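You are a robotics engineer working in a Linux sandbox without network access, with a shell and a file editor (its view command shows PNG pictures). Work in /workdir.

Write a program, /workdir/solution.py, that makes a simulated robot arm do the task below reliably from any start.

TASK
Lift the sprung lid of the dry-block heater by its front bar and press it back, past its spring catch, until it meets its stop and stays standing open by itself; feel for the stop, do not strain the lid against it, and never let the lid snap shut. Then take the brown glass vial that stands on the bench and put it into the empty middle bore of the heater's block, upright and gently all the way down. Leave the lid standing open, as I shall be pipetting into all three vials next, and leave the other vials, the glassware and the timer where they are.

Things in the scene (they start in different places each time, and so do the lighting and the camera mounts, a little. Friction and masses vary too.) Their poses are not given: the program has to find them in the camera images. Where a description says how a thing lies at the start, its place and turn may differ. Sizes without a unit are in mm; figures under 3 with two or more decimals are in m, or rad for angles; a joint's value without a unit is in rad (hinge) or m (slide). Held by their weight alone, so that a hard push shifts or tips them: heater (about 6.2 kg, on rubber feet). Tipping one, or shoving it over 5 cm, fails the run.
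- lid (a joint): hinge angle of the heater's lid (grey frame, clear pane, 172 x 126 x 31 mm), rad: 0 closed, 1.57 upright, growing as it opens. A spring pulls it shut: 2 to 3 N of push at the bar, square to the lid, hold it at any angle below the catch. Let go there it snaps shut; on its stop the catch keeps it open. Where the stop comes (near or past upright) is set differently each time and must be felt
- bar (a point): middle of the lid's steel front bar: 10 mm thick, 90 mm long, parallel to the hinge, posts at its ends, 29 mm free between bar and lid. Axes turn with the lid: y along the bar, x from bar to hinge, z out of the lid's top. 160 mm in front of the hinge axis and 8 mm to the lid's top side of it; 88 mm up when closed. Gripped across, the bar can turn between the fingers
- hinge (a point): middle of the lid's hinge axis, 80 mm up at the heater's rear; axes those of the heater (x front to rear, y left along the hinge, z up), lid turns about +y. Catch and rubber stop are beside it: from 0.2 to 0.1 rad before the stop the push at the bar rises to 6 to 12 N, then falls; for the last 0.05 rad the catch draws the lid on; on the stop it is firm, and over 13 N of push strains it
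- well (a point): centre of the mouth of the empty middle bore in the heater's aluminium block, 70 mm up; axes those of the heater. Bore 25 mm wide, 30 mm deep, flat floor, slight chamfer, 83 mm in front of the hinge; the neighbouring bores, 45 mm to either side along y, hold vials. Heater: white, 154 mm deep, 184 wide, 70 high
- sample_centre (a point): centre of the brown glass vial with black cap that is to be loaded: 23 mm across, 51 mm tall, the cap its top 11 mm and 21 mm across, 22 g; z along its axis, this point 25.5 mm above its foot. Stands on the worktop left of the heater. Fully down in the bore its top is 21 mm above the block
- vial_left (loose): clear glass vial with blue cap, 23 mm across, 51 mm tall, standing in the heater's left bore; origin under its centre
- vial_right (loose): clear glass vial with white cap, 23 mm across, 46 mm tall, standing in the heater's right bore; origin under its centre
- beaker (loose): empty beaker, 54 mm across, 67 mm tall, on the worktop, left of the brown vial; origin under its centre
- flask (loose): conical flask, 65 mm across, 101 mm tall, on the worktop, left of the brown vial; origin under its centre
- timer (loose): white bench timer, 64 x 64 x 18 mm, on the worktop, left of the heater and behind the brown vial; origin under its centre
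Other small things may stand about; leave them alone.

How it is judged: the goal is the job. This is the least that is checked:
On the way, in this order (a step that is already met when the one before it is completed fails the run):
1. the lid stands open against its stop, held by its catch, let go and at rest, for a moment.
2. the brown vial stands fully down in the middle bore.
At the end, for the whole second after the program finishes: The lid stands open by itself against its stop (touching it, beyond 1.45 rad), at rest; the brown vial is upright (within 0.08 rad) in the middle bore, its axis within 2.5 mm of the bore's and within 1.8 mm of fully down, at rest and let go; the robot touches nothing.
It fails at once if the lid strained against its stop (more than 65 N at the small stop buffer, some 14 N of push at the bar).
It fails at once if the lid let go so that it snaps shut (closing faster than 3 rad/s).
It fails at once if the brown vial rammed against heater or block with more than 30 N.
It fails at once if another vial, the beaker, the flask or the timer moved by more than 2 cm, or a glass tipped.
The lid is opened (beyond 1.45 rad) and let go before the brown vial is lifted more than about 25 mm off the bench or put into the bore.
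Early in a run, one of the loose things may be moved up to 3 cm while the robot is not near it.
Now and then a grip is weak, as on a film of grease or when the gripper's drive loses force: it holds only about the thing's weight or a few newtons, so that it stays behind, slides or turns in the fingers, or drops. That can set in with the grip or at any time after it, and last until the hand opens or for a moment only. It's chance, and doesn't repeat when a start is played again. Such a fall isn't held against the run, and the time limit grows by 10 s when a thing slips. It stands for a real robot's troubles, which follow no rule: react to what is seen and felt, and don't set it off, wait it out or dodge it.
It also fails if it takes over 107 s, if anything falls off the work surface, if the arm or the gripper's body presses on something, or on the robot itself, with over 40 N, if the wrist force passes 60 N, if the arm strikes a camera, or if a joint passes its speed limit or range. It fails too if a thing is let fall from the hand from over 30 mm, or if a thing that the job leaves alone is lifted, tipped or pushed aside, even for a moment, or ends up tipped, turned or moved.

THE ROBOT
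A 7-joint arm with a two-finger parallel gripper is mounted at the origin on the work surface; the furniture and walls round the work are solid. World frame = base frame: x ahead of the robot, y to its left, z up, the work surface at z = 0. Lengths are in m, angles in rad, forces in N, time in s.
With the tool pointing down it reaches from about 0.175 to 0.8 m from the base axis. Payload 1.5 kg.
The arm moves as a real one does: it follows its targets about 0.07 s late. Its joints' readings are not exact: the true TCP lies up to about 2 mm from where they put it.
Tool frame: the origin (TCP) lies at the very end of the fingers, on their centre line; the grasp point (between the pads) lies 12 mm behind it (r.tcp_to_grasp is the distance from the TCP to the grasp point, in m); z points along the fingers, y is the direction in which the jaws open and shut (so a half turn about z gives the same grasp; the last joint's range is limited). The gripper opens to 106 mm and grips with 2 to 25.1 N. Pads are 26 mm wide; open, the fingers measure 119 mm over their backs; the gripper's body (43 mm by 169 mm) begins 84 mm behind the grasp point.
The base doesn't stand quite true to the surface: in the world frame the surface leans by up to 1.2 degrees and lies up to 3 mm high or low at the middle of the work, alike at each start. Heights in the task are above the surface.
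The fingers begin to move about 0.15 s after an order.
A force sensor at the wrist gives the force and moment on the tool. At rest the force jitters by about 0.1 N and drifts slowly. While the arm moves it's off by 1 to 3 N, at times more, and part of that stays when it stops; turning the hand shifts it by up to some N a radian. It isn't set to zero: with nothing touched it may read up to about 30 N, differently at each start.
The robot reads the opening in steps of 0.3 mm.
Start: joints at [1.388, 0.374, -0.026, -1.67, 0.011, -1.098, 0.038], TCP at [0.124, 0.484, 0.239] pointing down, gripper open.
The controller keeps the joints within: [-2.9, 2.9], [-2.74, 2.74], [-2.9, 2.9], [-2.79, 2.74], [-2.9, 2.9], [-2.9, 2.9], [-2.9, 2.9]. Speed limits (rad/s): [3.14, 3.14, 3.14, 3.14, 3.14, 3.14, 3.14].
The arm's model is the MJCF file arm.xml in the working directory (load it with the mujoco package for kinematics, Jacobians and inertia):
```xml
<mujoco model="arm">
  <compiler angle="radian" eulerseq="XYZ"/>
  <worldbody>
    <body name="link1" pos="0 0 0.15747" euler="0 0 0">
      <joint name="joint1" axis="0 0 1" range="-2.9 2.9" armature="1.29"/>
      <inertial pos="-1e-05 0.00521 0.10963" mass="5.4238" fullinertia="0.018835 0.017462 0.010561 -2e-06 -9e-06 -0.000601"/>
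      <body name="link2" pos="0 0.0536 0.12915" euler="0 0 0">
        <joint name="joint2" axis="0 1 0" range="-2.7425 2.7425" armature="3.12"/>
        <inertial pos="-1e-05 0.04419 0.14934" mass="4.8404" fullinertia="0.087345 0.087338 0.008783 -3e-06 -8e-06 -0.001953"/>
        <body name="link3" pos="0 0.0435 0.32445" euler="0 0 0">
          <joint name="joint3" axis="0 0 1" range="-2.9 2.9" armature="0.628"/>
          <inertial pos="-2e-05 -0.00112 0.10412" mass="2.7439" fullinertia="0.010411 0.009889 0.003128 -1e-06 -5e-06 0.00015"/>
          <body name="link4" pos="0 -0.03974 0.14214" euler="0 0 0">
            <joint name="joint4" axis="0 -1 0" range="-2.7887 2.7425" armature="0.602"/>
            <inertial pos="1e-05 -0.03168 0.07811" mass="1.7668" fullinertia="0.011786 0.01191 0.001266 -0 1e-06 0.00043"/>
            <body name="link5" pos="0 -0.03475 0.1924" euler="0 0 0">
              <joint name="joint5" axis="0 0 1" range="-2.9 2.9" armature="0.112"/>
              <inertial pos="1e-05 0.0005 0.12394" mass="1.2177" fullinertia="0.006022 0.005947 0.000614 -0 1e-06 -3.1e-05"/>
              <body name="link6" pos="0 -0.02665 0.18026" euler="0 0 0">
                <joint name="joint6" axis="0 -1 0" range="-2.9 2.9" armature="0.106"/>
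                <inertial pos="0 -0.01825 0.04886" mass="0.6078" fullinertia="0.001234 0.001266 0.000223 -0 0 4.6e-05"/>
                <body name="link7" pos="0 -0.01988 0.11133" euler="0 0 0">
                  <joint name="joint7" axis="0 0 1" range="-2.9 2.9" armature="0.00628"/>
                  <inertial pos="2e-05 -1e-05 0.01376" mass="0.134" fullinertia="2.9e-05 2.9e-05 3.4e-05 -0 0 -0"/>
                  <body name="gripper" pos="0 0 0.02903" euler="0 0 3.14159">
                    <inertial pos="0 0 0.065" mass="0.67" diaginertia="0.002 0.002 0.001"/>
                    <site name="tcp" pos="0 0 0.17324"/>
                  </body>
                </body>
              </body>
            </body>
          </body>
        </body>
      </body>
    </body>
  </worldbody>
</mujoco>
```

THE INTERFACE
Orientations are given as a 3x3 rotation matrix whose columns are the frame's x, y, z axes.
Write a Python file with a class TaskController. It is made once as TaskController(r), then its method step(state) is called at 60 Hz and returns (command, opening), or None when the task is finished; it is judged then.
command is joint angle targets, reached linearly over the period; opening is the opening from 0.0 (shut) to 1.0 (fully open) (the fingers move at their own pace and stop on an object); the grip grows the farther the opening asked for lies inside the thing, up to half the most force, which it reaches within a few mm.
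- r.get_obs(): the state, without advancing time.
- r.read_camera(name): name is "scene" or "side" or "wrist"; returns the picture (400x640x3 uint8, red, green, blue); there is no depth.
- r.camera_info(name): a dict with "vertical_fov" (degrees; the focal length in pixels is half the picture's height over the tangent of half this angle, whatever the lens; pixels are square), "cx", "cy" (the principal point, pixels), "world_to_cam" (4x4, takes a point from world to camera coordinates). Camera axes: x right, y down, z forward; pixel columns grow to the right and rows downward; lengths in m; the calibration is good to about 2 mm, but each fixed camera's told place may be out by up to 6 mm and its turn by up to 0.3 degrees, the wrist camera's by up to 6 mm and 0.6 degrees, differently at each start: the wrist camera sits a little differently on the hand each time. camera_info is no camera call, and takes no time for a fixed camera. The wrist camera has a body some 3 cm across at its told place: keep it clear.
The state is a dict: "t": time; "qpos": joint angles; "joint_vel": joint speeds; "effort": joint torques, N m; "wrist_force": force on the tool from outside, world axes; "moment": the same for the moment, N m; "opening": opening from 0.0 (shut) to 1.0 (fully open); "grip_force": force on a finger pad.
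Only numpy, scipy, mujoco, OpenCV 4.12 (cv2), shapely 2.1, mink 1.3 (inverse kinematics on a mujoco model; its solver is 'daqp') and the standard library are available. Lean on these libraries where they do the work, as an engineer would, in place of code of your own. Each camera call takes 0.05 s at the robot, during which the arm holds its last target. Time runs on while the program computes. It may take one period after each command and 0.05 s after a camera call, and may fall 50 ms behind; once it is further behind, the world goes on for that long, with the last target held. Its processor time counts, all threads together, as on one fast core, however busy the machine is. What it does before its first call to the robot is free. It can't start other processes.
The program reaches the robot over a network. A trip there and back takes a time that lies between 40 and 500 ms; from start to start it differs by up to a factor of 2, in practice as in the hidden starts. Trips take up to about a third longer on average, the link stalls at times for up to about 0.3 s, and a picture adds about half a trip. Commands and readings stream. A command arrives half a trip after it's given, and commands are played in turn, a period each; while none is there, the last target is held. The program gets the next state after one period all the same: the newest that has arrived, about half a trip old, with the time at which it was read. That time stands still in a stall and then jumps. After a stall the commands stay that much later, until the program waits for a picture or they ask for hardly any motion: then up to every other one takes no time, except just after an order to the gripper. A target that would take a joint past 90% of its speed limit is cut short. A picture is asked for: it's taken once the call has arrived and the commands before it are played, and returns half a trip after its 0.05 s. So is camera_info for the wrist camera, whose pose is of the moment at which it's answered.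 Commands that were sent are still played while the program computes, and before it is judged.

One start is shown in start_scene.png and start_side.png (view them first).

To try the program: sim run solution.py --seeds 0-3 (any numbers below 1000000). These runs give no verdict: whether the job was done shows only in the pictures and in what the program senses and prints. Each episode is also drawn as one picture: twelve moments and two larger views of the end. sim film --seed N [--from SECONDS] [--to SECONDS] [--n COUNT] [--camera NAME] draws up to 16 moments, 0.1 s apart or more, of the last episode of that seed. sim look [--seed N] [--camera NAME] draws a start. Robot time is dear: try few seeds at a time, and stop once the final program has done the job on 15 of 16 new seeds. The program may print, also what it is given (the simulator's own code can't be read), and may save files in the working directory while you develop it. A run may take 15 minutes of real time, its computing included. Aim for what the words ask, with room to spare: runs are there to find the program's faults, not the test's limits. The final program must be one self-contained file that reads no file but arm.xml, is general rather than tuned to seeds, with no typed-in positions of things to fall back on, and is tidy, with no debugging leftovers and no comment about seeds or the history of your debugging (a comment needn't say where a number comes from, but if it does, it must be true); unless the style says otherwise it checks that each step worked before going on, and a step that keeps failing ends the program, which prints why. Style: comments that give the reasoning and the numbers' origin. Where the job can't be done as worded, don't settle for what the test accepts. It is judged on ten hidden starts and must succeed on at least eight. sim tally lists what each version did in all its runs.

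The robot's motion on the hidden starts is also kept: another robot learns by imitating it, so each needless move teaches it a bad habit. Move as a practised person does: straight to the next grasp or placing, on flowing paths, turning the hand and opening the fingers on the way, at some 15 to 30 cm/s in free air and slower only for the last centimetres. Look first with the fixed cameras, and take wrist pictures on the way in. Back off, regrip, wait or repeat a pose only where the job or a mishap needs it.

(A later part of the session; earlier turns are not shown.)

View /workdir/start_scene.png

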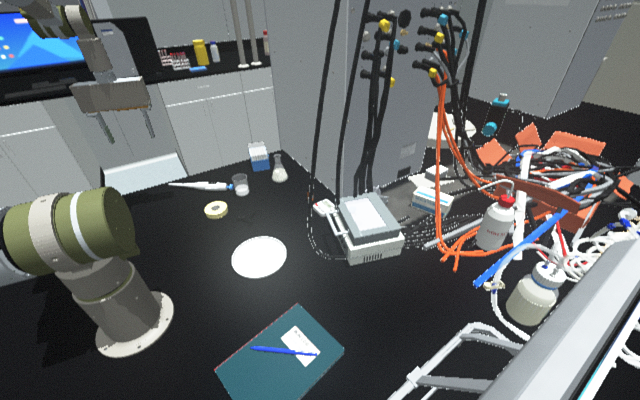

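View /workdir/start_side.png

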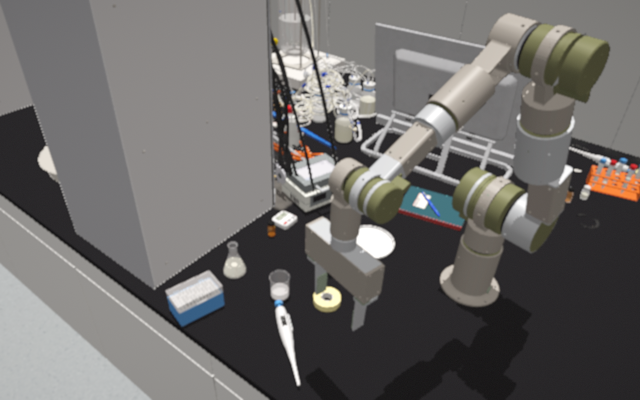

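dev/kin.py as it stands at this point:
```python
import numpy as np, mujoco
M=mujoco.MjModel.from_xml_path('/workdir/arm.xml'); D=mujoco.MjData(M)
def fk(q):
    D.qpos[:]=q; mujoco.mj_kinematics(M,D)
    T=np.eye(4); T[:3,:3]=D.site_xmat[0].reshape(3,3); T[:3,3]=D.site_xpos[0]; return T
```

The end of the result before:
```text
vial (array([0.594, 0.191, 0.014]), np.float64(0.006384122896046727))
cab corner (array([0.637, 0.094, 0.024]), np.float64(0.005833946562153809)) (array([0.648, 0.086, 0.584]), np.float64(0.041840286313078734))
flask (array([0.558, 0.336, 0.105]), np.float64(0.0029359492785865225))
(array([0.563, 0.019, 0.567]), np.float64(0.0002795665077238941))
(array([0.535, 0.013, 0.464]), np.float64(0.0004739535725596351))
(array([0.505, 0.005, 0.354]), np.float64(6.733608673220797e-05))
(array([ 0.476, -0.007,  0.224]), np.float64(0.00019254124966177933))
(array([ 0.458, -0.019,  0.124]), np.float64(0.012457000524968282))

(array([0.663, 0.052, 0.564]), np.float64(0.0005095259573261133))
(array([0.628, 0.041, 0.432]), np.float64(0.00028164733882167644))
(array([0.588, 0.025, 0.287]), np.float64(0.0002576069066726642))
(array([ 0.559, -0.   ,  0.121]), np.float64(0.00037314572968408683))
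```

```bash
cd /workdir; cat > dev/survey.py <<'E'
import numpy as np, cv2, pickle, time, os, mujoco, mink
from scipy.spatial.transform import Rotation as Rot, Slerp
def tool(yaw,tilt=0,roll=0):
    return (Rot.from_euler('z',yaw)*Rot.from_euler('y',-tilt)*Rot.from_euler('x',np.pi+roll)).as_matrix()
class TaskController:
    def __init__(s, r):
        s.r=r
        s.m=mujoco.MjModel.from_xml_path('arm.xml'); s.c=mink.Configuration(s.m)
        s.ft=mink.FrameTask('tcp','site',1.0,0.5,lm_damping=1e-3); s.pt=mink.PostureTask(s.m,cost=np.array([0,0,.02,0,0,0,0]))
        s.pt.set_target(np.zeros(7)); s.lim=[mink.ConfigurationLimit(s.m)]
        s.st=r.get_obs(); s.q=s.st['qpos'].copy(); s.c.update(s.q); s.op=1.0
        s.log=[]; s.pics=[]; s.g=s.run()
    def pose(s):
        T=s.c.get_transform_frame_to_world('tcp','site').as_matrix(); return T[:3,3].copy(),T[:3,:3].copy()
    def ik(s,p,R):
        s.ft.set_target(mink.SE3.from_rotation_and_translation(mink.SO3.from_matrix(R),p))
        for _ in range(2):
            s.c.integrate_inplace(mink.solve_ik(s.c,[s.ft,s.pt],1/60,'daqp',1e-6,limits=s.lim),1/60)
        s.q=s.c.q.copy()
    def move(s,p,R):
        p0,R0=s.pose(); p=np.array(p); sl=Slerp([0,1],Rot.from_matrix([R0,R]))
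        T=max(0.5,np.linalg.norm(p-p0)/.25,Rot.from_matrix(R0.T@R).magnitude()/1.0); n=int(T*60)
        for i in range(1,n+1):
            u=i/n; u=u**3*(10-15*u+6*u*u); s.ik(p0+u*(p-p0),sl(min(u,1)).as_matrix()); yield
        for i in range(20): yield
    def pic(s,c='wrist'):
        im=s.r.read_camera(c); info=s.r.camera_info(c); s.pics.append(dict(cam=c,img=im,info=info,q=s.r.get_obs()['qpos'],cmd=s.q.copy(),op=s.st['opening'],t=s.st['t']))
    def run(s):
        for c in ['scene','side','wrist']: s.pic(c)
        for p,R in [((.30,.33,.25),tool(.7,.1)),((.36,.2,.22),tool(.3,.2)),((.33,.0,.25),tool(0,.2))]:
            yield from s.move(p,R); s.pic()
        s.pic('side')
        psi=-.47; H=np.array([.528,-.263,0]); Rh=Rot.from_euler('z',psi).as_matrix()
        hp=lambda x,y,z: H+Rh@[x,y,z]
        Ry=lambda t: Rot.from_rotvec(-t*Rh[:,1]).as_matrix()
        V=[(hp(-.08,0,.25),tool(psi,.2)),(hp(-.03,0,.2),tool(psi,0.1)),(hp(-.12,0,.17),tool(psi,.45)),(hp(-.12,-.06,.17),tool(psi+.5,.45)),(hp(-.12,.05,.17),tool(psi-.5,.45)),
           (hp(-.02,0,.25),tool(psi+.8,0)),(hp(-.02,0,.22),tool(psi+1.57,0)),(hp(-.1,0,.18),Ry(.3)@tool(psi+1.57,0)),(hp(-.14,0,.16),Ry(.5)@tool(psi+1.57,0)),(hp(-.1,-.08,.18),Ry(.3)@tool(psi+1.57,0.3)),
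           (hp(-.06,0,.28),tool(psi,0)),(hp(-.02,0,.25),tool(psi-.8,0)),(hp(-.02,0,.22),tool(psi-1.57,0)),(hp(-.1,0,.18),Ry(.3)@tool(psi-1.57,0)),(hp(-.14,0,.16),Ry(.5)@tool(psi-1.57,0)),(hp(-.12,0,.13),Ry(.5)@tool(psi-1.57,0)),
           (hp(-.1,.08,.18),Ry(.3)@tool(psi-1.57,0.3)),(hp(.0,-.05,.2),tool(psi-1.57,-.2))]
        for p,R in V:
            yield from s.move(p,R); s.pic()
        s.pic('scene'); s.pic('side')
        for p,R in [(hp(-.15,0.1,.25),tool(psi,.2)),((.36,.03,.16),tool(0,.35)),((.40,.02,.10),tool(0,.35))]:
            yield from s.move(p,R); s.pic()
        for op in [.7,.45,.25,.1,0]:
            s.op=op
            for i in range(40): yield
            s.pic()
    def step(s, st):
        s.st=st
        try: next(s.g)
        except StopIteration:
            pickle.dump(dict(log=s.log,pics=s.pics),open(f'/workdir/data/survey.pkl','wb')); return None
        s.log.append((dict(st),s.q.copy(),s.op))
        return s.q,s.op
E
time sim run dev/survey.py --seeds 0
cat > dev/sheet.py <<'E'
import pickle,sys,cv2,numpy as np
d=pickle.load(open(sys.argv[1],'rb')); idx=eval(sys.argv[2]); nc=int(sys.argv[3]) if len(sys.argv)>3 else 3
A=[]
for i in idx:
    im=d['pics'][i]['img'][...,::-1].copy(); cv2.putText(im,str(i),(5,20),0,.7,(0,255,255),2); A.append(im)
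while len(A)%nc: A.append(A[0]*0)
cv2.imwrite('/workdir/data/o.png',np.vstack([np.hstack(A[i:i+nc]) for i in range(0,len(A),nc)]))
E
python dev/sheet.py data/survey.pkl "range(3,15)"; cp data/o.png data/o1.png;  python dev/sheet.py data/survey.pkl "list(range(15,25))+[28,29]"
```

View /workdir/data/o1.png

View /workdir/data/o.png

```text
seed 0: ran (40.57 s, 0.06 s of it while the program computed)
  peaks (forces smoothed over 0.04 s; joint_speed as a share of its limit): {'wrist_N': 9.78, 'joint_speed': 0.91}
seed 0 drawn, picture: /workdir/pics/film_3_0.png
1 run

real	1m16.108s
user	0m0.037s
sys	0m0.020s
```

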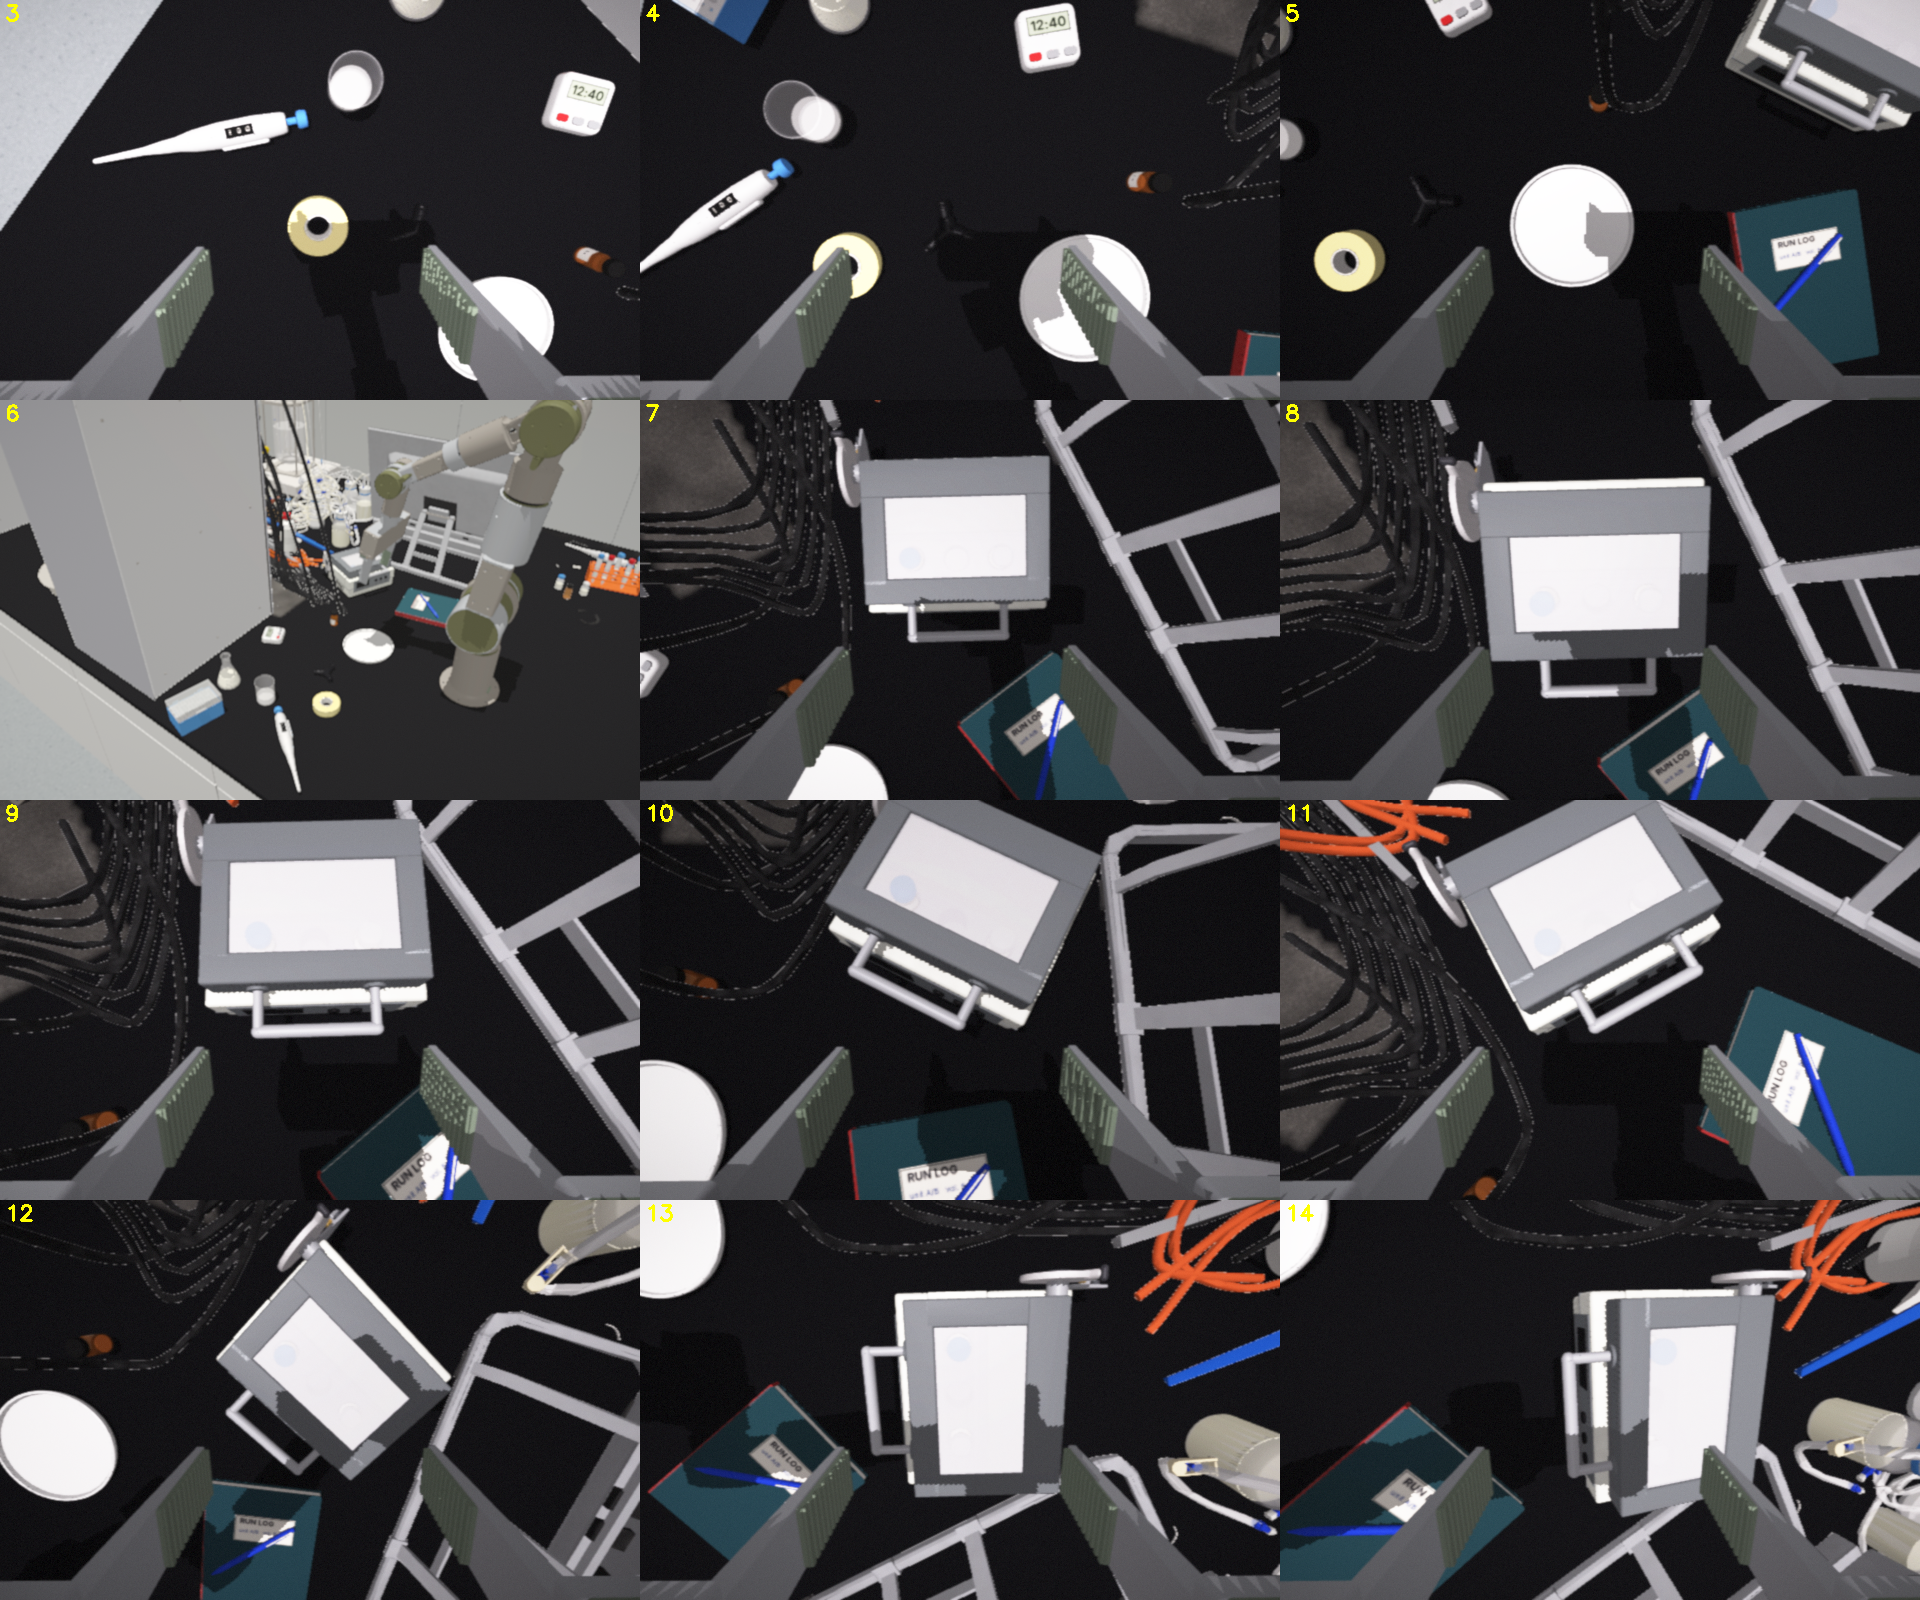

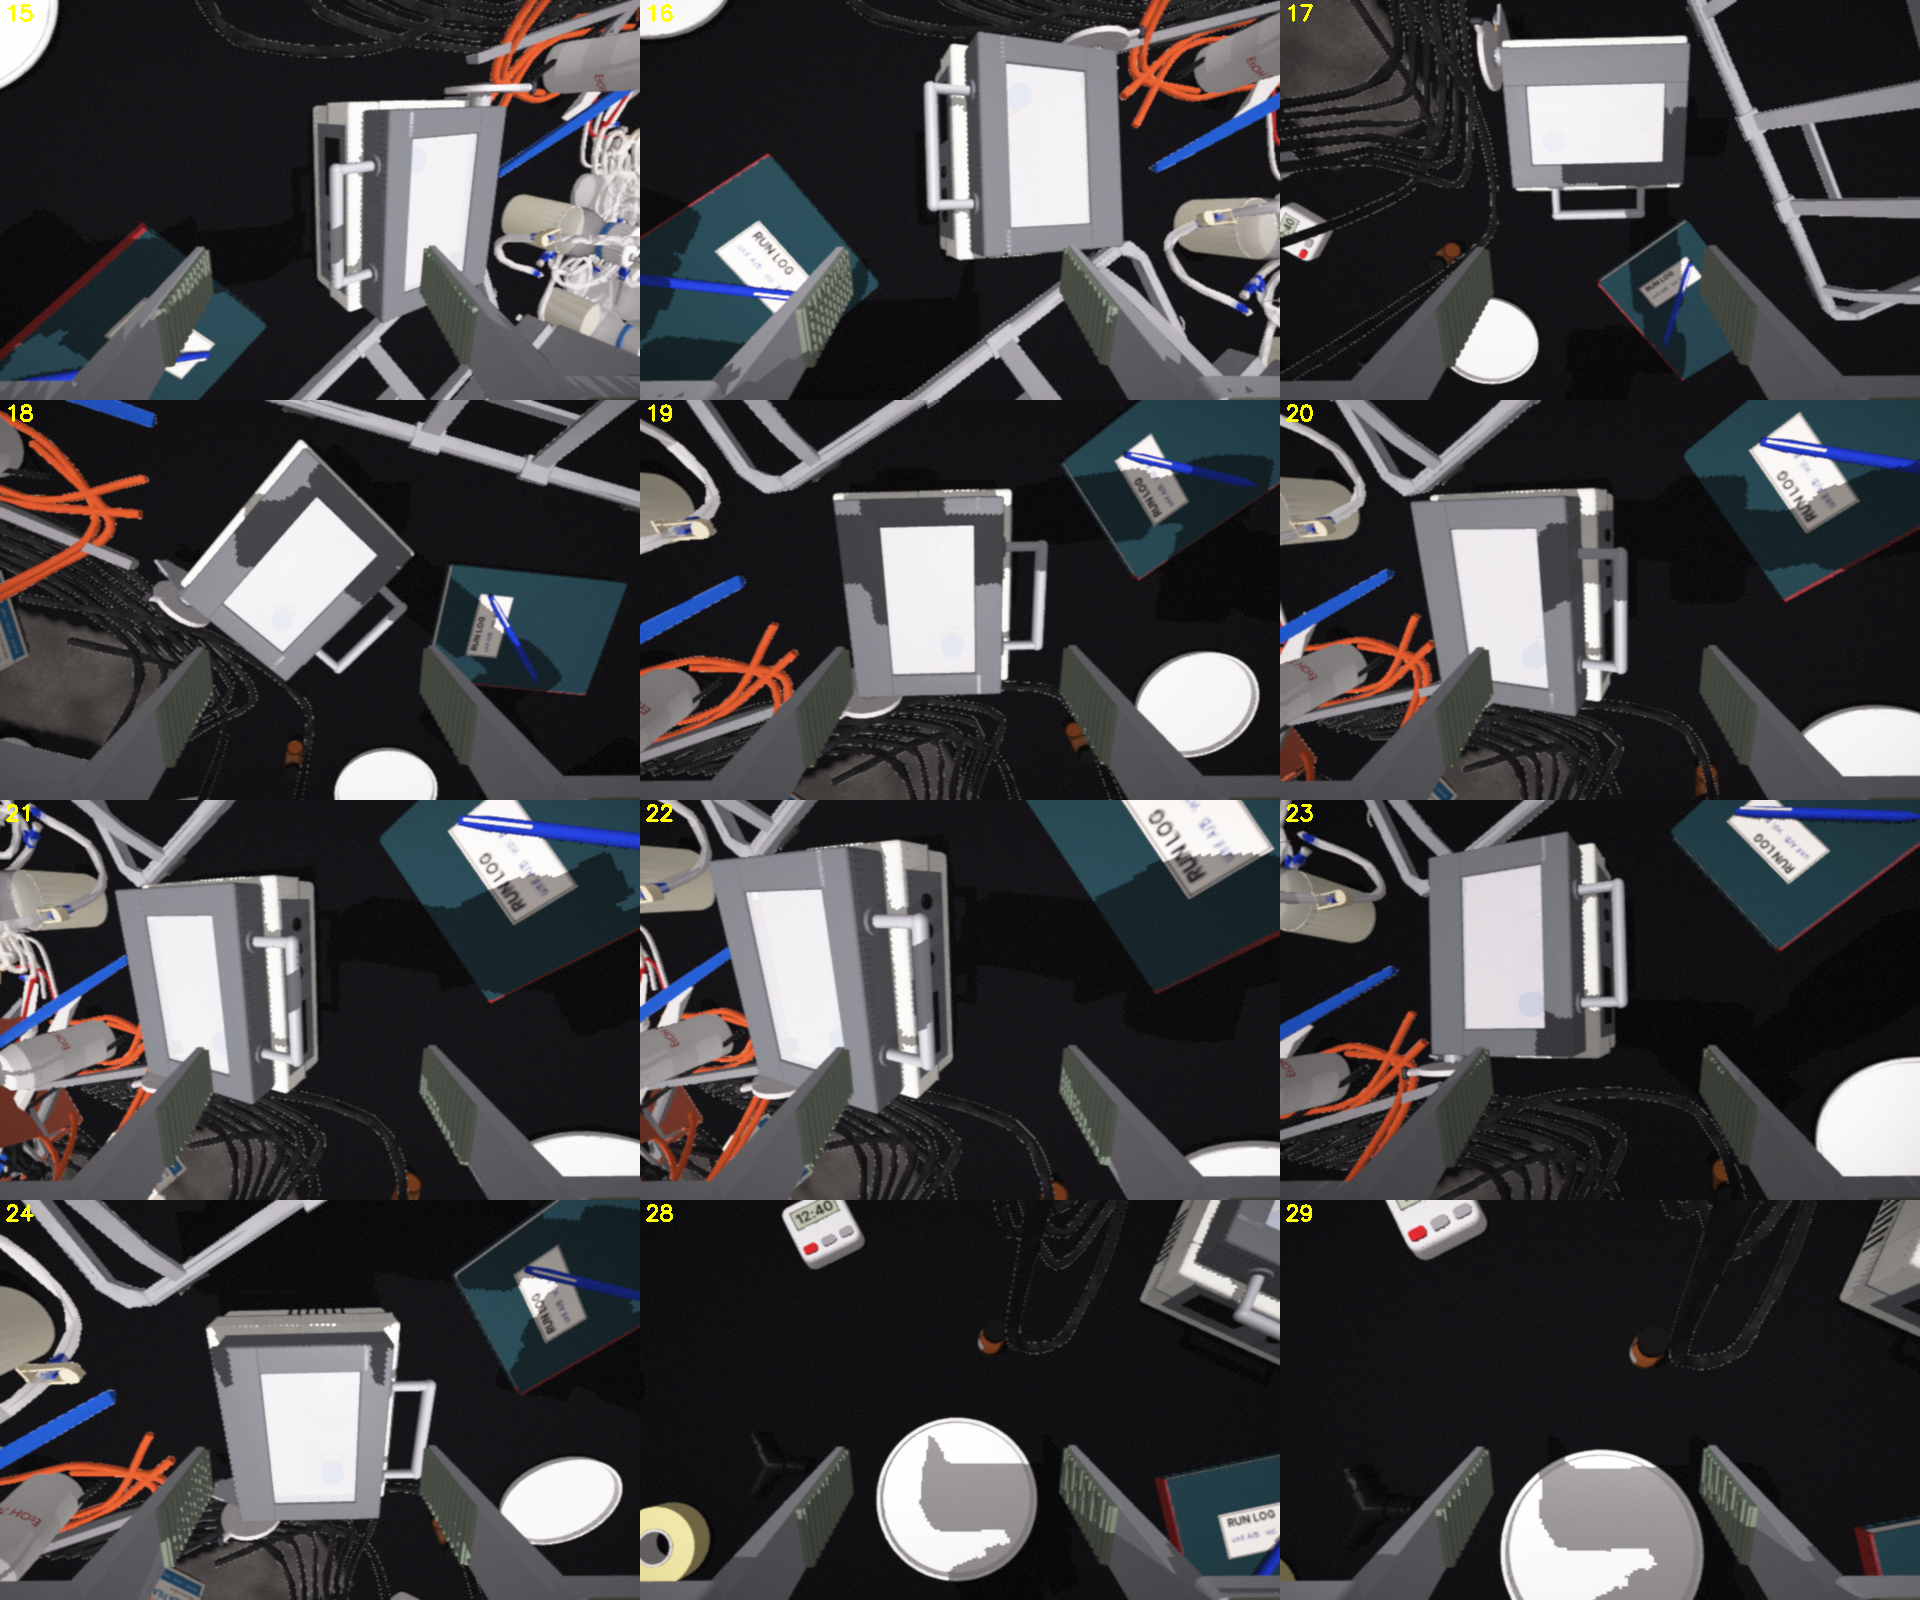

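```bash
cd /workdir; python -c "import matplotlib; print(matplotlib.__version__)"; cat > dev/d.py <<'E'
import pickle,numpy as np,cv2
from kin import *
np.set_printoptions(precision=4,suppress=True,linewidth=200)
d=pickle.load(open('/workdir/data/survey.pkl','rb'))
L=d['log']; ts=np.array([l[0]['t'] for l in L])
for i,p in enumerate(d['pics']):
    if p['cam']!='wrist': continue
    k=np.argmin(abs(ts-p['t'])); st=L[k][0]
    T=fk(p['q']); Tc=fk(p['cmd'])
    X=np.linalg.inv(T)@np.linalg.inv(p['info']['world_to_cam'])
    print(i,round(p['t'],2),(p['q']-p['cmd'])*1e3,(T-Tc)[:3,3]*1e3,X[:3,3]*1e3,st['wrist_force'].round(1),round(p['op'],3))
print(np.array([p['q'] for p in d['pics']]).round(2))
P=d['pics']
def g(i): return (255*(i/255.)**0.6).astype(np.uint8)
z=lambda i,x0,y0,w,h,s: cv2.resize(g(P[i]['img'][y0:y0+h,x0:x0+w]),None,fx=s,fy=s,interpolation=cv2.INTER_CUBIC)
cv2.imwrite('/workdir/data/o.png',np.vstack([np.hstack([z(2,120,220,200,180,4),z(2,360,220,200,180,4)]),np.hstack([z(4,460,140,100,90,8),z(29,320,100,100,90,8)])])[...,::-1])
cv2.imwrite('/workdir/data/o1.png',np.vstack([np.hstack([z(9,160,0,300,260,3),z(22,50,30,300,260,3)]),np.hstack([z(32,170,140,300,260,3),z(34,170,140,300,260,3)])])[...,::-1])
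E
cd dev; python d.py
```

View /workdir/data/o.png

View /workdir/data/o1.png

```text
2 0.0 [ 0.0384  0.0283  0.0318 -0.0349  0.0287 -0.0054 -0.0067] [-0.0448 -0.0076 -0.028 ] [  76.2328    2.7969 -152.5191] [  8.1  15.8 -26.4] 0.999
3 1.89 [ 0.3557 -0.3071  0.0441 -0.7696  0.1037 -0.0116 -0.0047] [-0.3833 -0.155  -0.1431] [  76.2302    2.7923 -152.5033] [  8.7  15.8 -26.7] 0.999
4 3.1 [ 0.7096 -0.7948  0.1596  0.3425  0.1194 -0.1329  0.0349] [-0.0197  0.4484  0.4319] [  76.229     2.7933 -152.5017] [  8.9  16.  -26.4] 0.999
5 4.54 [ 0.3913 -0.2347 -0.0983 -0.8782 -0.1486  0.0823  0.0374] [-0.4063  0.027  -0.2469] [  76.2275    2.7942 -152.5018] [  8.4  15.5 -26.7] 0.999
7 6.39 [ 0.0182  0.0324  0.2266 -0.4717  0.1271 -0.1463 -0.1084] [-0.1707  0.2394 -0.2217] [  76.2272    2.788  -152.4972] [  8.6  15.1 -26.4] 0.999
8 7.52 [ 0.2478 -1.0154 -0.009   0.2737 -0.2416  0.0572  0.0559] [ 0.2626 -0.0359  0.6764] [  76.2283    2.7961 -152.4977] [  8.7  15.  -26.6] 0.999
9 8.63 [-0.3252 -0.1973 -0.2348  1.4368  0.2045 -0.4086 -0.0834] [ 0.5261 -0.5123  0.5697] [  76.2305    2.7927 -152.5025] [  8.2  14.5 -26.9] 0.999
10 9.77 [ 0.6735  0.6436  0.5703 -0.5269 -0.9516  0.893   0.173 ] [ 0.0428  0.3657 -0.4884] [  76.1568    2.8168 -152.4995] [  7.8  16.  -26.1] 0.999
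11 11.37 [ 1.8126 -1.5364 -0.0978 -0.2086  1.4629  0.1409 -0.2759] [0.2195 0.8785 0.5286] [  76.2517    2.5634 -152.588 ] [  7.8  13.9 -26.5] 0.999
12 13.35 [-0.4404  0.1824  0.0714 -0.2629  0.071   0.021   0.0606] [-0.1899 -0.1265 -0.2024] [  76.2237    2.7948 -152.4886] [  8.5  15.6 -26.3] 0.999
13 14.74 [ 0.0111 -0.13    0.1868  0.2495 -0.123  -0.103  -0.0503] [0.1347 0.0164 0.1522] [  76.2292    2.7946 -152.5068] [  8.   15.7 -26.7] 0.999
14 15.87 [ 0.6153  0.09   -0.2865  0.1932 -0.095  -0.2381 -0.0908] [0.067  0.1243 0.0177] [  76.2309    2.7932 -152.5004] [  8.1  16.  -26.7] 0.999
15 16.99 [-0.2235 -0.266   0.2462  1.6284  0.0792  0.4288  0.0052] [ 1.0591 -0.3425  0.7361] [  76.2303    2.7917 -152.5024] [  8.1  15.2 -26.7] 0.999
16 18.11 [ 0.486   0.2622  0.3778 -0.6527 -1.2347  1.1439  0.2363] [-0.092   0.1363 -0.4074] [  76.2278    2.7941 -152.5023] [  7.   18.5 -26.6] 0.999
17 20.39 [ 0.7151 -0.0939  0.0225 -0.2233  0.18    0.0339 -0.015 ] [ 0.115   0.4332 -0.0377] [  76.225     2.7915 -152.4985] [  8.4  15.  -26.5] 0.999
18 21.82 [-0.0559  0.215   0.0048  0.1482  0.0304 -0.103   0.0439] [ 0.0143 -0.0288 -0.0725] [  76.2287    2.7885 -152.4963] [  8.6  15.2 -26.6] 0.999
19 23.21 [-0.0725 -0.1365  0.0577  0.2564 -0.0203 -0.0095  0.0392] [ 0.1135 -0.0689  0.1617] [  76.2277    2.7938 -152.4992] [  7.5  14.9 -26.4] 0.999
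20 24.33 [-0.4111  0.0893 -0.313   0.1847 -0.3134 -0.2348 -0.0034] [-0.1734 -0.369   0.0246] [  76.2256    2.7928 -152.4997] [  7.7  14.4 -26.2] 0.999
21 25.45 [ 0.3374 -0.2614  0.2335  1.4727  0.0557  0.4139 -0.0108] [ 1.0748 -0.0879  0.6778] [  76.1829    2.7066 -152.5001] [  7.5  14.6 -26.8] 0.999
22 26.57 [-0.1354  0.1057  0.1685 -0.2858 -0.2202 -0.1732  0.095 ] [-0.1932  0.0948 -0.1665] [  76.2364    2.8147 -152.4988] [  7.6  14.6 -26.5] 0.999
23 27.69 [-0.661   0.4368 -0.6054 -1.0462  1.1356  1.2763 -0.0918] [-0.6203 -0.2604 -0.6336] [  76.2796    2.8347 -152.4829] [ 11.8  16.5 -24.7] 0.999
24 29.02 [ 0.795  -0.0816 -0.3087 -0.7795 -0.8796  0.1993  0.1298] [-0.2625  0.2343 -0.2113] [  76.3414    2.8285 -152.5327] [  7.6  14.  -25.8] 0.999
27 31.62 [-0.632  -0.4264 -0.2481  0.144   0.1584 -0.2177 -0.0605] [-0.0977 -0.3539  0.2302] [  76.2286    2.792  -152.5009] [  8.2  15.  -26.3] 0.999
28 32.96 [-0.1514 -0.1136  0.4404  0.645  -0.0925 -0.0115 -0.0795] [0.4236 0.1902 0.2521] [  76.23      2.7982 -152.503 ] [  8.6  15.3 -26.3] 0.999
29 34.09 [-0.3333  0.2559  0.2502  0.7544 -0.4997  0.4817  0.1623] [0.5948 0.1311 0.1331] [  76.2222    2.8227 -152.4914] [  9.1  15.4 -25.6] 0.999
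30 35.05 [ 0.016   0.0035 -0.0251  0.016  -0.0166  0.0439  0.0111] [0.0195 0.0039 0.0079] [  76.2281    2.7948 -152.5014] [  8.6  15.3 -26.2] 0.701
31 36.0 [ 0.0182  0.0069 -0.0276  0.0031 -0.0214 -0.0953  0.0084] [-0.0245 -0.0203 -0.0089] [  76.2301    2.7942 -152.5023] [  8.5  15.2 -26. ] 0.45
32 36.96 [ 0.0167  0.0039 -0.0319  0.0062 -0.0141 -0.0985  0.0108] [-0.0233 -0.023  -0.0072] [  76.2282    2.7914 -152.5004] [  8.6  15.4 -26. ] 0.251
33 37.92 [ 0.0153  0.0076 -0.022   0.0097 -0.0183 -0.0949  0.0115] [-0.0201 -0.0183 -0.0078] [  76.2261    2.7954 -152.502 ] [  8.5  15.3 -26.1] 0.099
34 38.88 [ 0.0123  0.0039 -0.0268  0.0054 -0.0153 -0.0961  0.0122] [-0.0227 -0.0221 -0.0074] [  76.2283    2.7915 -152.5009] [  8.6  15.3 -26.2] 0.005
[[ 1.39  0.38 -0.03 -1.68  0.01 -1.1   0.04]
 [ 1.39  0.38 -0.03 -1.68  0.01 -1.1   0.04]
 [ 1.39  0.38 -0.03 -1.68  0.01 -1.1   0.04]
 [ 0.9   0.19  0.   -1.89 -0.02 -0.96  0.21]
 [ 0.61  0.11  0.   -2.11 -0.09 -0.73  0.37]
 [ 0.09 -0.11 -0.   -2.23 -0.02 -0.82  0.1 ]
 [ 0.09 -0.11 -0.   -2.23 -0.02 -0.82  0.1 ]
 [-0.41  0.26  0.   -1.82 -0.02 -0.87  0.07]
 [-0.42  0.46 -0.   -1.65 -0.01 -0.93  0.06]
 [-0.39  0.21 -0.   -2.27 -0.17 -0.21  0.25]
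 [-0.76  0.28  0.   -2.08  0.63 -0.55 -1.3 ]
 [-0.12  0.27 -0.   -2.25 -0.85 -0.45  1.6 ]
 [-0.42  0.49  0.   -1.44  0.   -1.2  -0.75]
 [-0.42  0.52  0.   -1.49 -0.   -1.13 -1.52]
 [-0.4   0.27 -0.   -2.06 -0.04 -0.51 -1.46]
 [-0.39  0.2  -0.01 -2.43 -0.64 -0.03 -0.87]
 [-0.83  0.36  0.   -1.91  0.56 -0.78 -2.36]
 [-0.42  0.39  0.   -1.52  0.   -1.23  0.05]
 [-0.42  0.49  0.   -1.44  0.   -1.2   0.85]
 [-0.42  0.52  0.   -1.49 -0.   -1.13  1.62]
 [-0.4   0.27 -0.   -2.06 -0.04 -0.51  1.68]
 [-0.39  0.2  -0.01 -2.43 -0.64 -0.03  2.27]
 [-0.34  0.31 -0.02 -2.33  0.08 -0.03  1.59]
 [-0.02  0.37 -0.   -2.04 -0.64 -0.71  2.55]
 [-0.61  0.6  -0.   -1.4   0.21 -1.18  1.34]
 [-0.61  0.6  -0.   -1.4   0.21 -1.18  1.34]
 [-0.61  0.6  -0.   -1.4   0.21 -1.18  1.34]
 [-0.14  0.15 -0.   -1.97 -0.09 -0.84  0.38]
 [ 0.21  0.06  0.   -2.46 -0.26 -0.28  0.44]
 [ 0.17  0.3  -0.02 -2.47 -0.4  -0.05  0.54]
 [ 0.17  0.3  -0.02 -2.47 -0.4  -0.05  0.54]
 [ 0.17  0.3  -0.02 -2.47 -0.4  -0.05  0.54]
 [ 0.17  0.3  -0.02 -2.47 -0.4  -0.05  0.54]
 [ 0.17  0.3  -0.02 -2.47 -0.4  -0.05  0.54]
 [ 0.17  0.3  -0.02 -2.47 -0.4  -0.05  0.54]]
Traceback (most recent call last):
  File "<string>", line 1, in <module>
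    import matplotlib; print(matplotlib.__version__)
    ^^^^^^^^^^^^^^^^^
ModuleNotFoundError: No module named 'matplotlib'
```

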